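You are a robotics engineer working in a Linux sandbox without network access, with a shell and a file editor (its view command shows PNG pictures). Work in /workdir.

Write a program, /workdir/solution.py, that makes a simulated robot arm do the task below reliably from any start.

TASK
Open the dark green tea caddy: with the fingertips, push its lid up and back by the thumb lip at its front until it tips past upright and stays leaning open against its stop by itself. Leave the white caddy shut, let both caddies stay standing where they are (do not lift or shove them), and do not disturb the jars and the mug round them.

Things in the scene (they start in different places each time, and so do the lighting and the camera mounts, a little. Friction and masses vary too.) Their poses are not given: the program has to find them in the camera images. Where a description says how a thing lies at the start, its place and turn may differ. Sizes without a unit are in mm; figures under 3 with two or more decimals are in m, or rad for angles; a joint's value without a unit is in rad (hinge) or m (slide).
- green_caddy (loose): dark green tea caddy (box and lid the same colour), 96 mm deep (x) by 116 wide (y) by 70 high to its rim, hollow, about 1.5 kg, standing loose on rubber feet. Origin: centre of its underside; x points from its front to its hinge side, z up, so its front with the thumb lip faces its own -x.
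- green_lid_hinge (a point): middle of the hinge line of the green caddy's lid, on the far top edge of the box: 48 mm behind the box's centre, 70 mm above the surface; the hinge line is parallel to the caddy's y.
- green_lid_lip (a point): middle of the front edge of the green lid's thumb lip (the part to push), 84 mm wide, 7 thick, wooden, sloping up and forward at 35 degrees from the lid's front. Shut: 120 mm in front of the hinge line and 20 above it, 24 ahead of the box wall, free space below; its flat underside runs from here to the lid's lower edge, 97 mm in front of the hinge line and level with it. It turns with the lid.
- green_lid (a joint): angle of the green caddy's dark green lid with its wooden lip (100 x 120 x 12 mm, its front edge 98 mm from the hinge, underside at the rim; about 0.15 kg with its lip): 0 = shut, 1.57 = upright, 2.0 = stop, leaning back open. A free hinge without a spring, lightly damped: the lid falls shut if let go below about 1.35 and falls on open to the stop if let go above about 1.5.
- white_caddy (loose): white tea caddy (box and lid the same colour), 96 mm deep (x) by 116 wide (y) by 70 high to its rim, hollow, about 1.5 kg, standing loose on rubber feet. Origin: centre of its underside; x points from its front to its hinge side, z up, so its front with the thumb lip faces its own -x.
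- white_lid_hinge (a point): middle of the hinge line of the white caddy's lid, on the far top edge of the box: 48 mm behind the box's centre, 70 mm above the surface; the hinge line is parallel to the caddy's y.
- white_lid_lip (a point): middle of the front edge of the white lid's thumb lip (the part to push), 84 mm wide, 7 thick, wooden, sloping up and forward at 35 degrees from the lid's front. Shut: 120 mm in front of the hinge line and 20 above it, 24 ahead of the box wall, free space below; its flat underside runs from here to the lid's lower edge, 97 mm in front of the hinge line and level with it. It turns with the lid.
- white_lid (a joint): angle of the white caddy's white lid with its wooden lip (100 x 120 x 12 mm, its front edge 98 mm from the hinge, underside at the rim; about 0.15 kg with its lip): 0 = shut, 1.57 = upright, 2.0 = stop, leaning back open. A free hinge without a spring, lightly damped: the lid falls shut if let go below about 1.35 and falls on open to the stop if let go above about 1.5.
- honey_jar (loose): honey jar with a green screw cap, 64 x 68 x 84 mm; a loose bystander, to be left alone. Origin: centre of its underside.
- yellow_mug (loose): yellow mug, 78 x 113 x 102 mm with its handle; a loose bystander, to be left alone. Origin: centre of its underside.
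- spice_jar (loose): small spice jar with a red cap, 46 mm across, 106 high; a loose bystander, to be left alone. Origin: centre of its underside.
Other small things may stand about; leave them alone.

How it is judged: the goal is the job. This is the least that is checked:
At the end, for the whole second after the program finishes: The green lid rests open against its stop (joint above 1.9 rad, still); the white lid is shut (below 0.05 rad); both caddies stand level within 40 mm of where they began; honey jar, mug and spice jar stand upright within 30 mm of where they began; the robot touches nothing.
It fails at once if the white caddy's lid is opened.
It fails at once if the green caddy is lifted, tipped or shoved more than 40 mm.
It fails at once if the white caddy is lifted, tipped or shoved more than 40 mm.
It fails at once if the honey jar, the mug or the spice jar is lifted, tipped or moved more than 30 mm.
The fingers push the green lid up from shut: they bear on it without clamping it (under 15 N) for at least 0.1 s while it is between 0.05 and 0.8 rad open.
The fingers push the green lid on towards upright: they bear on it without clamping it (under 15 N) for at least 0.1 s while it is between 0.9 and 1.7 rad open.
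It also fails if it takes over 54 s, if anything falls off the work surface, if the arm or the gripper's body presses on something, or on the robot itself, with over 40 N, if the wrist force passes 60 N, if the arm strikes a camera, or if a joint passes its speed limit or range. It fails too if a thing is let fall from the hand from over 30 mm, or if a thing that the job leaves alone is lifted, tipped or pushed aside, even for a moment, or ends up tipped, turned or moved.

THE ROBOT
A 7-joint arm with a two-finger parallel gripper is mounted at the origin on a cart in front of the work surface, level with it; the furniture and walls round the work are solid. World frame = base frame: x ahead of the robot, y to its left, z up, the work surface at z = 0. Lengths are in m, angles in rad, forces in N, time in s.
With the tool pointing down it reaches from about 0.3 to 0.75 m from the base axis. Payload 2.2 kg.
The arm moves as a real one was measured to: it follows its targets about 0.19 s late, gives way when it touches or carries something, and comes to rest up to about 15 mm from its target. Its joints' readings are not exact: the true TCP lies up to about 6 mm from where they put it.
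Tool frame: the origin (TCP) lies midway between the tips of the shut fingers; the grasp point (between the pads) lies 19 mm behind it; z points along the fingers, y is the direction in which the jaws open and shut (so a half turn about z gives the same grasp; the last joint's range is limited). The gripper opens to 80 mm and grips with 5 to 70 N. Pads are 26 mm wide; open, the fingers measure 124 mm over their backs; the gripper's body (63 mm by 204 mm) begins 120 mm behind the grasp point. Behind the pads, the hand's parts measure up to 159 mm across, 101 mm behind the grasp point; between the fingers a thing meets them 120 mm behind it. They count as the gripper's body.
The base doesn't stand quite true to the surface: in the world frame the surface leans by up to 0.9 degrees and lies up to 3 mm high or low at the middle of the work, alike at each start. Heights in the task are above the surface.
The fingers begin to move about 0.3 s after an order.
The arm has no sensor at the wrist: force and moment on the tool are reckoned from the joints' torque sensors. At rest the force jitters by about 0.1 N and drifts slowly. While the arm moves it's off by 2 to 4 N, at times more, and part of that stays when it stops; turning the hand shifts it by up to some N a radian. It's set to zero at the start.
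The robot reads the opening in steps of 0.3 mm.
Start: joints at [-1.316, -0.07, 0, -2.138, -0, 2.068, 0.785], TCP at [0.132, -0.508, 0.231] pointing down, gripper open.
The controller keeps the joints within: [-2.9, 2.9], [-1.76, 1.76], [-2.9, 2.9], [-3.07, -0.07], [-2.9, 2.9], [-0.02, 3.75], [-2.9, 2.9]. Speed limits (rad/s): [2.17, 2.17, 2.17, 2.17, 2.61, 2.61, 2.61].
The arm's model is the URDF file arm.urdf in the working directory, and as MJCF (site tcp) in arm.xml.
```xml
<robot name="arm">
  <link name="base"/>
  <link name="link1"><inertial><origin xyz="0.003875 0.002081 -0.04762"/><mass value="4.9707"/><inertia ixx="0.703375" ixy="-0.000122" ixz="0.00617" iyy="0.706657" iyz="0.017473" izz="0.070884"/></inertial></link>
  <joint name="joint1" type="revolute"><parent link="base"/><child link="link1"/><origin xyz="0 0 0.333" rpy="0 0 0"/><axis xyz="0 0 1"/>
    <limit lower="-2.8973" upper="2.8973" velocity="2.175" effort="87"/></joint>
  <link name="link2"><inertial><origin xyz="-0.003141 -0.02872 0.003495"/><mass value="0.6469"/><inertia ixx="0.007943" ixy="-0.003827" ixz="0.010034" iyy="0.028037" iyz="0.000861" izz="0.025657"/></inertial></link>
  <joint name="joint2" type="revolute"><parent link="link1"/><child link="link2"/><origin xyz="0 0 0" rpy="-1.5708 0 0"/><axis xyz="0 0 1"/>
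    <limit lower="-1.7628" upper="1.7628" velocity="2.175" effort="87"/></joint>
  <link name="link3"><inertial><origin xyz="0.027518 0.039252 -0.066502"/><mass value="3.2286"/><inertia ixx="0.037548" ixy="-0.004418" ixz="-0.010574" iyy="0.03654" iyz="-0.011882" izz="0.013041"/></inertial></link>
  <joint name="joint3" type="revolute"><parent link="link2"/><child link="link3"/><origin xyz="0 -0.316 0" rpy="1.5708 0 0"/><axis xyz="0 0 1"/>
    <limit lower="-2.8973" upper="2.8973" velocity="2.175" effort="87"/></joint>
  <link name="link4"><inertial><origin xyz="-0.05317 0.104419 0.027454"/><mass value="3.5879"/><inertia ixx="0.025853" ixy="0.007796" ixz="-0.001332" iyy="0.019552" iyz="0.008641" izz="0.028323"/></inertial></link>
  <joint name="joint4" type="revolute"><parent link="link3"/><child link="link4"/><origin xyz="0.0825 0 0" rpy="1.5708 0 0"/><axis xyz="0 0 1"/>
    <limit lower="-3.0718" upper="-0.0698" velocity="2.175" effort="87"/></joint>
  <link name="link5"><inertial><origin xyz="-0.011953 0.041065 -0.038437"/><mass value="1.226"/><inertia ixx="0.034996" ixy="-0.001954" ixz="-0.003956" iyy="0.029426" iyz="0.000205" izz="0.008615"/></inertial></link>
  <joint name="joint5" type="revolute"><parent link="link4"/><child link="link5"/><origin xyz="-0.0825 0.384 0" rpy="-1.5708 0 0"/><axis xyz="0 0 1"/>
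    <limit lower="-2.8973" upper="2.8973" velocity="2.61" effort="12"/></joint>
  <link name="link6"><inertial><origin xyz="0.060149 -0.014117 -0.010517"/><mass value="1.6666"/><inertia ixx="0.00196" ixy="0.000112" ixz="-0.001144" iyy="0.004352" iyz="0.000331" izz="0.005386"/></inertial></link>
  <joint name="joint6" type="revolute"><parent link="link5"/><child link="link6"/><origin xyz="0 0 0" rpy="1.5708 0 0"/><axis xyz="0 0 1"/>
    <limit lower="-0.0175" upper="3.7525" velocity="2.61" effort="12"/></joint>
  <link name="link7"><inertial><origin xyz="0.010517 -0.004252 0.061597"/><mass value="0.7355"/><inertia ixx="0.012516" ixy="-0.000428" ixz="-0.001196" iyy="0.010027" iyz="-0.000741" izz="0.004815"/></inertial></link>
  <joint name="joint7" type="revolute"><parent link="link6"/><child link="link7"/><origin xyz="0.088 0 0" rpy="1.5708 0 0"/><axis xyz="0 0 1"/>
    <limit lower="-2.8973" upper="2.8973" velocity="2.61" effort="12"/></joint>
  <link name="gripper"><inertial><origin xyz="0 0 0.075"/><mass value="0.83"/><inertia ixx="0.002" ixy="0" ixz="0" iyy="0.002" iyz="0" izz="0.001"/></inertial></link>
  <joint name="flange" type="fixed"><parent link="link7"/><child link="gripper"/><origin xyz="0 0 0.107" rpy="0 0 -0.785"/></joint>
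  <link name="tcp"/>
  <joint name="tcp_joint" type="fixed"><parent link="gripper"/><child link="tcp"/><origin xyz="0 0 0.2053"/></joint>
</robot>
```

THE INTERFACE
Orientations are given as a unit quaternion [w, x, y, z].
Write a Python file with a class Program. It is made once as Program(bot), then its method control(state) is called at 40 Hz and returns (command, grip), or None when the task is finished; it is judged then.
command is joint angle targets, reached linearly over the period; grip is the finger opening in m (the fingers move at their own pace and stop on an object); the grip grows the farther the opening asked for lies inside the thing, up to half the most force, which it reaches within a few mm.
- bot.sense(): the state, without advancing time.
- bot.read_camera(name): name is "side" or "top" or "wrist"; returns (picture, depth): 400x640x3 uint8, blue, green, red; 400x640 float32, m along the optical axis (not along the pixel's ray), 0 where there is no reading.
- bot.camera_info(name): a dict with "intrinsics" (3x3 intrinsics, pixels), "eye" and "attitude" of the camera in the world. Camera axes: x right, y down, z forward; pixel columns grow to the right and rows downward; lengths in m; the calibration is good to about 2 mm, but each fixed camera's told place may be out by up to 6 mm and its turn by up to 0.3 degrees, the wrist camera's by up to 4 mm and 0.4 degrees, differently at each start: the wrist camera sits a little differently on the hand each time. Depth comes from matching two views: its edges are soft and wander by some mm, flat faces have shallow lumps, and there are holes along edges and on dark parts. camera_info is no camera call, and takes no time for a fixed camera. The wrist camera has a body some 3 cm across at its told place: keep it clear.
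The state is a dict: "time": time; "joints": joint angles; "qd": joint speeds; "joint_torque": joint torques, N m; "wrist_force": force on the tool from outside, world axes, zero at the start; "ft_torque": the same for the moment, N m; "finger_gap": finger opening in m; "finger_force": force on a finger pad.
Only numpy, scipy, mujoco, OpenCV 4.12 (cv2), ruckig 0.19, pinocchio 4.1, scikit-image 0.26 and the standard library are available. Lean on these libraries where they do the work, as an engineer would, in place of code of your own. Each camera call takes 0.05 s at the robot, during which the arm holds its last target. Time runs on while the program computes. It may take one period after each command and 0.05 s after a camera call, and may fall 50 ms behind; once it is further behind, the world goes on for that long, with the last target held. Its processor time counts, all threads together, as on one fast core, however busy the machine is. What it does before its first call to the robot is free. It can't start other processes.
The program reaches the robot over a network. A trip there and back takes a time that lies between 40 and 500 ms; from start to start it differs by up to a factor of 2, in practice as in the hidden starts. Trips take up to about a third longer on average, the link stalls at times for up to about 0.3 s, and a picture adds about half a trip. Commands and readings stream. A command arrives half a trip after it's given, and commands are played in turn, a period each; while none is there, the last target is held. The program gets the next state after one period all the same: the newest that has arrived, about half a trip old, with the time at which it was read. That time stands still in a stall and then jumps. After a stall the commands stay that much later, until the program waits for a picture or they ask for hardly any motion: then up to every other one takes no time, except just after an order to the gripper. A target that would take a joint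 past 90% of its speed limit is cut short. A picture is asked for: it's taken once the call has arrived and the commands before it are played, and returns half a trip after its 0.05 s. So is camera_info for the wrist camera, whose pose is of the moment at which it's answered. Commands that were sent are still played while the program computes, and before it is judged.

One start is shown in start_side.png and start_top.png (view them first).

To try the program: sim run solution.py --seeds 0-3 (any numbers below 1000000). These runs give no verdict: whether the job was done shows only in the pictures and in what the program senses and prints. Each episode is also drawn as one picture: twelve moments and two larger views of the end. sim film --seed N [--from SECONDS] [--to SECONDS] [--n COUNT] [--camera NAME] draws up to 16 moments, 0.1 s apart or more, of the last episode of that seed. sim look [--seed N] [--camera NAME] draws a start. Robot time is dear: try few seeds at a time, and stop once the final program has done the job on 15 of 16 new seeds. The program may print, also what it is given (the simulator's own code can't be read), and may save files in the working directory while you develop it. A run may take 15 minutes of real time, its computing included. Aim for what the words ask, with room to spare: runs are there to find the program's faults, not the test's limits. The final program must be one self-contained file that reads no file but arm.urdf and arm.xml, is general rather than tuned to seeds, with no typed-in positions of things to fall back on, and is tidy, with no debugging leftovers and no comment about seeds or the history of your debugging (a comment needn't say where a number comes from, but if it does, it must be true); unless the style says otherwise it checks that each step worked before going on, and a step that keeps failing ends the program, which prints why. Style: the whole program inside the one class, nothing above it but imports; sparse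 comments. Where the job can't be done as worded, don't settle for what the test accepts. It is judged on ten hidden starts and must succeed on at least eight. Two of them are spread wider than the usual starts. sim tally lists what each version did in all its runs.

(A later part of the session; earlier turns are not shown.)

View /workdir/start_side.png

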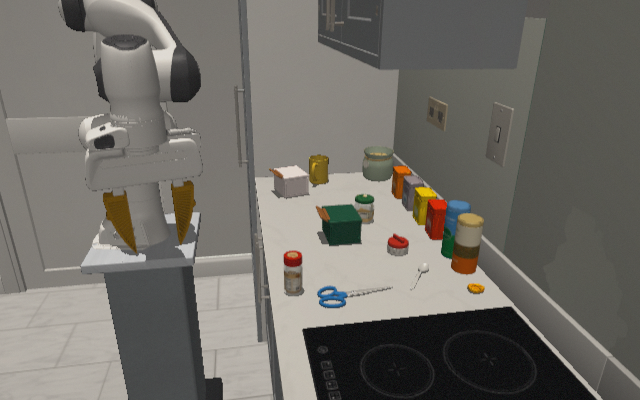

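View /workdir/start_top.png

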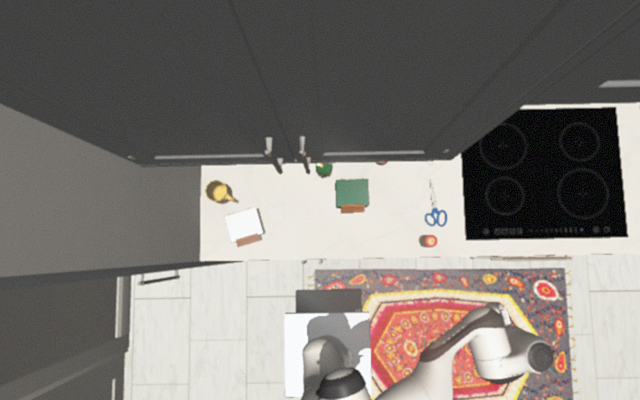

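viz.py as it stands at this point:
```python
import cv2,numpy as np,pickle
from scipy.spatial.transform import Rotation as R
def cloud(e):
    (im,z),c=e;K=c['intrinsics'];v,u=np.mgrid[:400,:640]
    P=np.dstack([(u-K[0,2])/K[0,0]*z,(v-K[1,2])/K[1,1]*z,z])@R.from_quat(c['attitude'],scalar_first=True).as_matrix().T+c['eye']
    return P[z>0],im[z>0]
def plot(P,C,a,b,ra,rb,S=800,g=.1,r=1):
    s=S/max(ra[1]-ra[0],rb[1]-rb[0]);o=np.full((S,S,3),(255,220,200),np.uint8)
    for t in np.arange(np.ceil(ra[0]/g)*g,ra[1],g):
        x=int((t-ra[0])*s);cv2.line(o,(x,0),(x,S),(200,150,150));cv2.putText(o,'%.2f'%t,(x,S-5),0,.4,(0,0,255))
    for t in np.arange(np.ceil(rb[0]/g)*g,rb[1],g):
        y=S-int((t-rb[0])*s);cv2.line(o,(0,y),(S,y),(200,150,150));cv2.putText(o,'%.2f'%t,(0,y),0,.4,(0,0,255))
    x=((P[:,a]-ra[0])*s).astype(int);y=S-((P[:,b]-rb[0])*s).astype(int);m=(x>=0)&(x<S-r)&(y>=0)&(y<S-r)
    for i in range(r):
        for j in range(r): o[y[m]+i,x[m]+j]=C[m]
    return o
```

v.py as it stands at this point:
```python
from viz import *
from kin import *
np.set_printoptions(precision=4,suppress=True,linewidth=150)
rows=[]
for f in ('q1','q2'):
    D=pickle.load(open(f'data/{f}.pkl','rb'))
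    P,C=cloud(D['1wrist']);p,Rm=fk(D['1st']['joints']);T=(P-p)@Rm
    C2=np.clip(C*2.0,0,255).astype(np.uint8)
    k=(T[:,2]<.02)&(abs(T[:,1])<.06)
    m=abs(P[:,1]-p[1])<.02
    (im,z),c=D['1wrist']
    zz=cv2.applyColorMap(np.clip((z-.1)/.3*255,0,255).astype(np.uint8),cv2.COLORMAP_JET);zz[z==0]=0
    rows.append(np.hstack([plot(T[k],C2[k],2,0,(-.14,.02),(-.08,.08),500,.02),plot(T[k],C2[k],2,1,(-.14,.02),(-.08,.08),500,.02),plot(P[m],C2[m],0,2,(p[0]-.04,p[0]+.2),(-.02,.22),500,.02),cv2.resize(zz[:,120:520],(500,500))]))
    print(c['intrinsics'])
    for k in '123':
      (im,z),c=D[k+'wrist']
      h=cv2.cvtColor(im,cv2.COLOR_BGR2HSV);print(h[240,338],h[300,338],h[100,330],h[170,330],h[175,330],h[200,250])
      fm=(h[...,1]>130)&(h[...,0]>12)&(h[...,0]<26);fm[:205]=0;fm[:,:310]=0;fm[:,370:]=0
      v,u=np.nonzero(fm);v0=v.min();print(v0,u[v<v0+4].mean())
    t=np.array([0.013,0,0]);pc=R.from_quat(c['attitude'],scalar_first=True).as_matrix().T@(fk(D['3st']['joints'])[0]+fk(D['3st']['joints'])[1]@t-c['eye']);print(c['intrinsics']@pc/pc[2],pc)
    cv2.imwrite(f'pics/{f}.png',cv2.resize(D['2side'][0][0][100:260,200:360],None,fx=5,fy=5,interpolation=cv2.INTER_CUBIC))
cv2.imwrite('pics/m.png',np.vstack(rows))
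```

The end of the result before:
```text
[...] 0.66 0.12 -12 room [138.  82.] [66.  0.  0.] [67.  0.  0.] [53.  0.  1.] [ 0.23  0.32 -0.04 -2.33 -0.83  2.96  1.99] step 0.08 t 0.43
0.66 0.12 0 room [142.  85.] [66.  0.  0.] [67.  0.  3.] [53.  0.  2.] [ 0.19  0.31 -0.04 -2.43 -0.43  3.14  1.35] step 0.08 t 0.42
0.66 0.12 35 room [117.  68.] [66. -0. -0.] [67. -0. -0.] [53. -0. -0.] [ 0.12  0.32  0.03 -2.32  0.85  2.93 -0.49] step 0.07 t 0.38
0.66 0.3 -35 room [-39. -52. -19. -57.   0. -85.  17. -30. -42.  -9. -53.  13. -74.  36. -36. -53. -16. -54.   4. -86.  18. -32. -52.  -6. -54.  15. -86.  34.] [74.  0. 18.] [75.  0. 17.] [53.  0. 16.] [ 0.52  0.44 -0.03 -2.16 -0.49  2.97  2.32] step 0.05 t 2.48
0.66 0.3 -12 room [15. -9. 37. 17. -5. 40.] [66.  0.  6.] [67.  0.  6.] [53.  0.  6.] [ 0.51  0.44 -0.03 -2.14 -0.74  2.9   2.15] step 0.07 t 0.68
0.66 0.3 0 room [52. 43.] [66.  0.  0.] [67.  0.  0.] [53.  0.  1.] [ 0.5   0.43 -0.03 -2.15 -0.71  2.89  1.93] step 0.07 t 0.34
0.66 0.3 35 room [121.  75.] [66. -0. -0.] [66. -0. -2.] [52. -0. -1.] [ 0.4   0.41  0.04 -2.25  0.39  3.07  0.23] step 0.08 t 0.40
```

```bash
cd /workdir; cat > wrap.txt <<'E'

import pickle, os
Base = Program
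class Program(Base):
    def __init__(s, bot):
        super().__init__(bot); s.log=[]; s.cad=[]; s.views=[]; s.rooms=[]
    def find_caddy(s, v):
        c=super().find_caddy(v); s.cad.append(c)
        if c is not None: print('caddy',(c.hinge*1e3).round(1),np.degrees(np.arctan2(c.axes[1,0],c.axes[0,0])).round(1),(c.size*1e3).round(1))
        return c
    def clearance(s,a,b):
        r=super().clearance(a,b); s.rooms.append(round(min(r,.2)*1e3)); return r
    def look(s,n):
        v=super().look(n)
        if n=='wrist': s.views.append((v.points.astype('f4'),v.seen,v.green,v.wood))
        return v
    def control(s, st):
        r=super().control(st)
        s.log.append((st,s.reference,s.trim))
        if r is None:
            print('nail',(s.nail*1e3).round(1),'rooms',s.rooms)
            c=s.cad[-1]; rows=[]
            for st,q,tr in s.log:
                a=c.axes.T@s.tool_pose(st['joints'])[1]
                rows.append(np.r_[st['time'],(s.nail_at(st['joints'])-c.hinge)@c.axes,(s.nail_at(q)-c.hinge)@c.axes,tr@c.axes,st['wrist_force']@c.axes,np.arctan2(a[0,0],a[2,0]),st['finger_force'],st['finger_gap']])
            pickle.dump((np.array(rows),c,s.views),open('data/r_%d_%d.pkl'%(c.hinge[0]*1e3,c.hinge[1]*1e3),'wb'))
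        return r
E
cat solution.py wrap.txt > dev.py; sim run dev.py --seeds 2-4
cat > an.py <<'E'
import pickle,glob,os,sys,numpy as np
from viz import plot,cv2
np.set_printoptions(precision=1,suppress=True,linewidth=170)
out=[]
for f in sorted(glob.glob('data/r_*.pkl'),key=os.path.getmtime)[-int(sys.argv[1]):]:
    L,c,V=pickle.load(open(f,'rb'))
    if len(sys.argv)>2:
        for r in L[140::12]: print('%.1f'%r[0],r[1:4]*1e3,'r=%.1f'%(np.hypot(r[1],r[3])*1e3),r[7:10]*1e3,r[10:13],'%.0f %.1f %.4f'%(np.degrees(r[13]),r[14],r[15]))
    P=[];C=[]
    for p,s,g,w in (V[0],V[-1]):
        l=(p-c.hinge)@c.axes;m=s&(abs(l[...,1])<.035)
        P+=[l[m&g],l[m&w]];C+=[np.tile((0,120,0),((m&g).sum(),1)),np.tile((0,100,200),((m&w).sum(),1))]
    P+=[L[:,4:7],L[:,1:4]];C+=[np.tile((0,0,0),(len(L),1)),np.tile((0,0,255),(len(L),1))]
    o=plot(np.vstack(P),np.vstack(C).astype('u1'),0,2,(-.18,.1),(-.08,.2),560,.02,2);cv2.putText(o,f,(60,20),0,.5,0);out.append(o)
    a=np.arctan2(L[:,3],-L[:,1]);k=(a>.15)&(a<1.5)&(np.arange(len(L))>L[:,3].argmin())&(np.arange(len(L))<L[:,1].argmax());r=np.hypot(L[k,1],L[k,3])*1e3
    low=L[:,3]<-.005;F=np.linalg.norm(L[:,10:13]-L[np.argmax(L[:,3]<.08),10:13],axis=1)
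    print(f,'arc r %.1f..%.1f  low xmax %.1f zmin %.1f  |y| %.1f  Fmax %.1f  pitch %.0f'%(r.min(),r.max(),L[low,1].max()*1e3,L[:,3].min()*1e3,abs(L[k,2]-L[k,5]).max()*1e3,F[np.argmax(L[:,3]<.08):].max(),np.degrees(L[L[:,3].argmin(),13])))
while len(out)%3: out.append(out[0]*0)
cv2.imwrite('pics/m.png',np.vstack([np.hstack(out[i:i+3]) for i in range(0,len(out),3)]))
E
python an.py 3; python an.py 1 v | head -60; python an.py 3 >/dev/null
```

View /workdir/pics/m.png

```text
seed 2: ran (20.79 s, 0.22 s of it while the program computed)
  peaks (forces smoothed over 0.04 s; joint_speed as a share of its limit): {'wrist_N': 1.45, 'joint_speed': 0.42}
  printed:
    caddy [606.  230.9  73.4] -8.6 [113.6 119.3]
    caddy [606.8 244.1  73. ] -1.9 [121.5 117.6]
    The green lid rests open, at about 2.01 rad.
    nail [10.3  0.8 -0.7] rooms [88, 76]
seed 3: ran (19.47 s, 0.24 s of it while the program computed)
  peaks (forces smoothed over 0.04 s; joint_speed as a share of its limit): {'wrist_N': 1.84, 'joint_speed': 0.43}
  printed:
    caddy [542.5 -98.6  76.4] -8.7 [114.1 105.2]
    caddy [550.5 -89.4  76.9] -5.8 [120.2 116.6]
    The green lid rests open, at about 1.99 rad.
    nail [12.8  0.1  0.3] rooms [157, 84]
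seed 4: ran (21.07 s, 0.24 s of it while the program computed)
  peaks (forces smoothed over 0.04 s; joint_speed as a share of its limit): {'wrist_N': 1.47, 'joint_speed': 0.42}
  printed:
    caddy [520.9 181.   70. ] -6.9 [114.1 117.1]
    caddy [535.7 188.7  69.7] -5.7 [122.2 117.2]
    The green lid rests open, at about 2.01 rad.
    nail [14.1  0.1  0.7] rooms [127, 135]
seed 2 drawn, picture: /workdir/pics/film_6_2.png
seed 3 drawn, picture: /workdir/pics/film_6_3.png
seed 4 drawn, picture: /workdir/pics/film_6_4.png
3 run
data/r_550_-89.pkl arc r 107.5..109.9  low xmax -107.4 zmin -32.2  |y| 1.1  Fmax 4.6  pitch 68
data/r_606_244.pkl arc r 107.2..110.7  low xmax -106.9 zmin -32.6  |y| 0.8  Fmax 4.7  pitch 68
data/r_535_188.pkl arc r 107.7..109.8  low xmax -107.6 zmin -31.6  |y| 0.8  Fmax 3.9  pitch 68
4.0 [-167.3   -9.5   91.1] r=190.5 [1.  1.1 1.3] [3.5 0.6 0.1] 67 0.0 0.0019
4.9 [-166.9   -8.3   91.7] r=190.4 [1.4 1.5 1.9] [ 3.8 -0.4  0.5] 67 0.0 0.0019
5.2 [-166.8   -8.1   91.8] r=190.4 [1.6 2.1 2.9] [ 4.  -0.1  0.3] 67 0.0 0.0019
5.5 [-165.6   -6.7   91.3] r=189.1 [2.  2.4 3.6] [ 3.4 -0.4  1. ] 66 0.0 0.0019
5.8 [-161.5   -6.3   82.9] r=181.5 [2.4 2.6 3.8] [3.3 0.1 1.1] 66 0.0 0.0019
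6.1 [-158.2   -5.8   69.7] r=172.9 [2.8 3.  4. ] [ 3.1 -0.4 -0.2] 67 0.0 0.0019
6.4 [-153.6   -4.5   58.4] r=164.4 [3.1 3.5 4.2] [ 3.4 -1.2  1.8] 67 0.0 0.0019
6.7 [-149.4   -3.1   45.8] r=156.3 [3.2 3.8 4.3] [ 4.8 -0.5  0.4] 67 0.0 0.0019
7.0 [-145.6   -1.6   33.3] r=149.4 [3.3 4.1 4.3] [2.3 0.4 1.1] 68 0.0 0.0019
7.3 [-141.2   -0.9   21.4] r=142.8 [3.2 4.3 4.3] [4.3 0.4 0.9] 68 0.0 0.0019
7.6 [-136.4   -0.4    8.9] r=136.6 [3.1 4.5 4.3] [ 4.  -0.1 -0.5] 68 0.0 0.0019
7.9 [-131.4   -0.2   -3.4] r=131.4 [3.1 4.6 4.2] [3.2 1.5 1.1] 68 0.0 0.0019
8.2 [-126.4   -0.2  -16.3] r=127.5 [3.  4.6 4.1] [4.3 1.8 0.8] 68 0.0 0.0019
8.5 [-120.3    0.2  -26.3] r=123.1 [2.8 4.6 4. ] [3.9 0.6 0. ] 68 0.0 0.0019
8.8 [-112.3    0.6  -30.1] r=116.3 [2.5 4.5 3.4] [ 2.8 -1.8  0.1] 68 0.0 0.0019
9.1 [-111.4    0.8  -31.1] r=115.7 [2.4 4.3 2.8] [ 3.2 -1.1  1.1] 68 0.0 0.0019
9.4 [-111.6    0.7  -31.5] r=116.0 [2.4 4.1 2.5] [ 2.8 -0.7  1.6] 68 0.0 0.0019
9.7 [-111.7    0.7  -31.6] r=116.1 [2.6 3.9 2.4] [ 3.1 -1.1  1.6] 68 0.0 0.0019
10.0 [-110.3    1.4  -29.4] r=114.1 [2.8 3.7 2.4] [ 2.4 -0.3  0.3] 68 0.0 0.0019
10.3 [-107.6    1.7  -20.6] r=109.6 [2.5 3.2 2.4] [ 2.4 -0.1 -0. ] 67 0.5 0.0019
10.6 [-109.5    0.6  -11.5] r=110.1 [2.6 2.9 2.4] [ 2.8  0.6 -1.3] 66 0.4 0.0019
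10.9 [-109.7    0.2   -0.9] r=109.7 [2.9 2.8 2.4] [ 2.7  2.  -1.5] 66 0.4 0.0019
11.2 [-108.6    0.     9.2] r=109.0 [2.9 2.8 2.4] [1.8 0.3 0.2] 65 0.4 0.0019
11.5 [-106.6    0.    19.9] r=108.4 [2.9 2.8 2.4] [ 2.5  0.3 -1.4] 64 0.4 0.0019
11.8 [-104.1   -0.1   29. ] r=108.1 [2.7 2.8 2.5] [ 3.5  0.9 -0.3] 63 0.4 0.0019
12.1 [-100.2   -0.2   39.6] r=107.7 [2.4 2.9 2.6] [ 3.6  0.7 -1.8] 63 0.3 0.0019
12.4 [-96.5  -0.3  48.4] r=108.0 [2.2 2.9 2.7] [2.7 1.6 0.5] 62 0.3 0.0019
12.7 [-92.5  -0.6  56.4] r=108.3 [2.  3.1 2.8] [ 2.1 -0.2  0.5] 61 0.4 0.0019
13.0 [-87.3  -0.5  64.2] r=108.4 [1.9 3.2 2.9] [ 2.3 -0.1 -0.1] 61 0.4 0.0019
13.3 [-80.2  -0.2  73. ] r=108.4 [1.8 3.2 3. ] [2.2 1.2 0.9] 60 0.4 0.0019
13.6 [-72.7  -0.2  80.4] r=108.4 [1.7 3.3 3.1] [2.1 0.2 0.5] 59 0.4 0.0019
13.9 [-64.6  -0.4  87.4] r=108.7 [1.6 3.4 3.2] [ 3.2  0.5 -0.1] 59 0.3 0.0019
14.2 [-55.3  -0.4  94.8] r=109.7 [1.7 3.5 3.2] [ 2.   1.3 -0.5] 58 0.2 0.0019
14.5 [-46.7  -0.7  99.3] r=109.7 [1.7 3.6 3. ] [2.5 1.2 0.3] 57 0.2 0.0019
14.8 [-36.   -0.7 103.5] r=109.5 [1.8 3.8 2.8] [ 2.5 -0.1  1. ] 57 0.2 0.0019
15.1 [-26.5  -0.8 106.2] r=109.4 [1.9 4.  2.7] [ 2.8 -1.6 -0.1] 56 0.1 0.0019
15.4 [-15.1  -0.6 108.1] r=109.2 [2.  4.2 2.6] [1.8 0.4 1.8] 55 0.1 0.0019
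15.7 [ -4.9  -0.3 108.8] r=108.9 [1.9 4.3 2.6] [2.1 0.  1.2] 55 0.0 0.0019
16.0 [  4.3  -0.  108.5] r=108.6 [1.9 4.3 2.7] [ 1.5  0.5 -1.3] 54 0.0 0.0019
16.3 [ 14.1   0.4 106.9] r=107.9 [1.9 4.3 2.9] [ 1.5 -1.9  0.1] 54 0.0 0.0019
16.6 [ 16.8   0.8 106.2] r=107.5 [2.  4.1 3.2] [2.9 0.8 0.8] 54 0.0 0.0019
16.9 [ 17.2   1.  106.5] r=107.9 [2.1 3.9 3.6] [2.5 0.2 0.6] 54 0.0 0.0019
17.2 [ 17.2   1.  106.5] r=107.9 [2.2 3.6 3.9] [2.2 0.1 0.6] 54 0.0 0.0019
17.5 [ 12.2   1.9 107.6] r=108.3 [2.3 3.3 4.3] [ 4.7  1.3 -0.4] 54 0.0 0.0019
17.8 [ -9.6   4.2 118.2] r=118.6 [2.7 2.4 4.9] [4.  0.7 0.7] 53 0.0 0.0019
18.1 [-36.8   3.4 132.7] r=137.7 [2.9 1.3 5.1] [4.2 0.1 0.8] 52 0.0 0.0019
18.4 [-60.4   1.7 144.3] r=156.4 [2.9 0.6 5. ] [3.3 0.3 0.5] 52 0.0 0.0019
18.7 [-73.   -0.8 150.4] r=167.1 [2.8 0.6 4.7] [ 2.3  0.2 -0.3] 51 0.0 0.0019
19.0 [-74.9  -2.2 150.3] r=167.9 [2.7 1.  4.6] [3.  0.3 0.9] 52 0.0 0.0019
19.3 [-75.   -2.3 150.2] r=167.9 [2.7 1.6 4.5] [3.1 0.  0.7] 52 0.0 0.0019
data/r_535_188.pkl arc r 107.7..109.8  low xmax -107.6 zmin -31.6  |y| 0.8  Fmax 3.9  pitch 68
```

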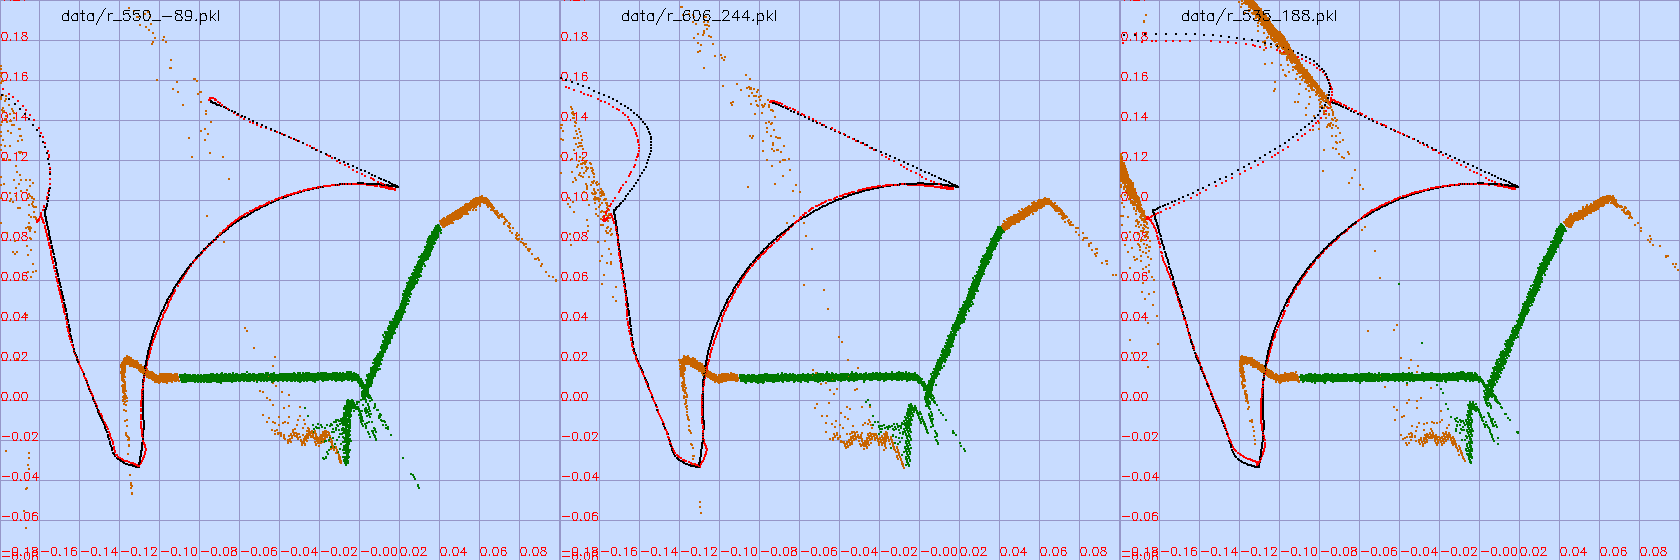

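```bash
cd /workdir; sim film --seed 3 --from 7.5 --to 17 --n 12 --camera side
```

View /workdir/pics/film_6_4.png

```text
picture: /workdir/pics/part_0_3.png
```

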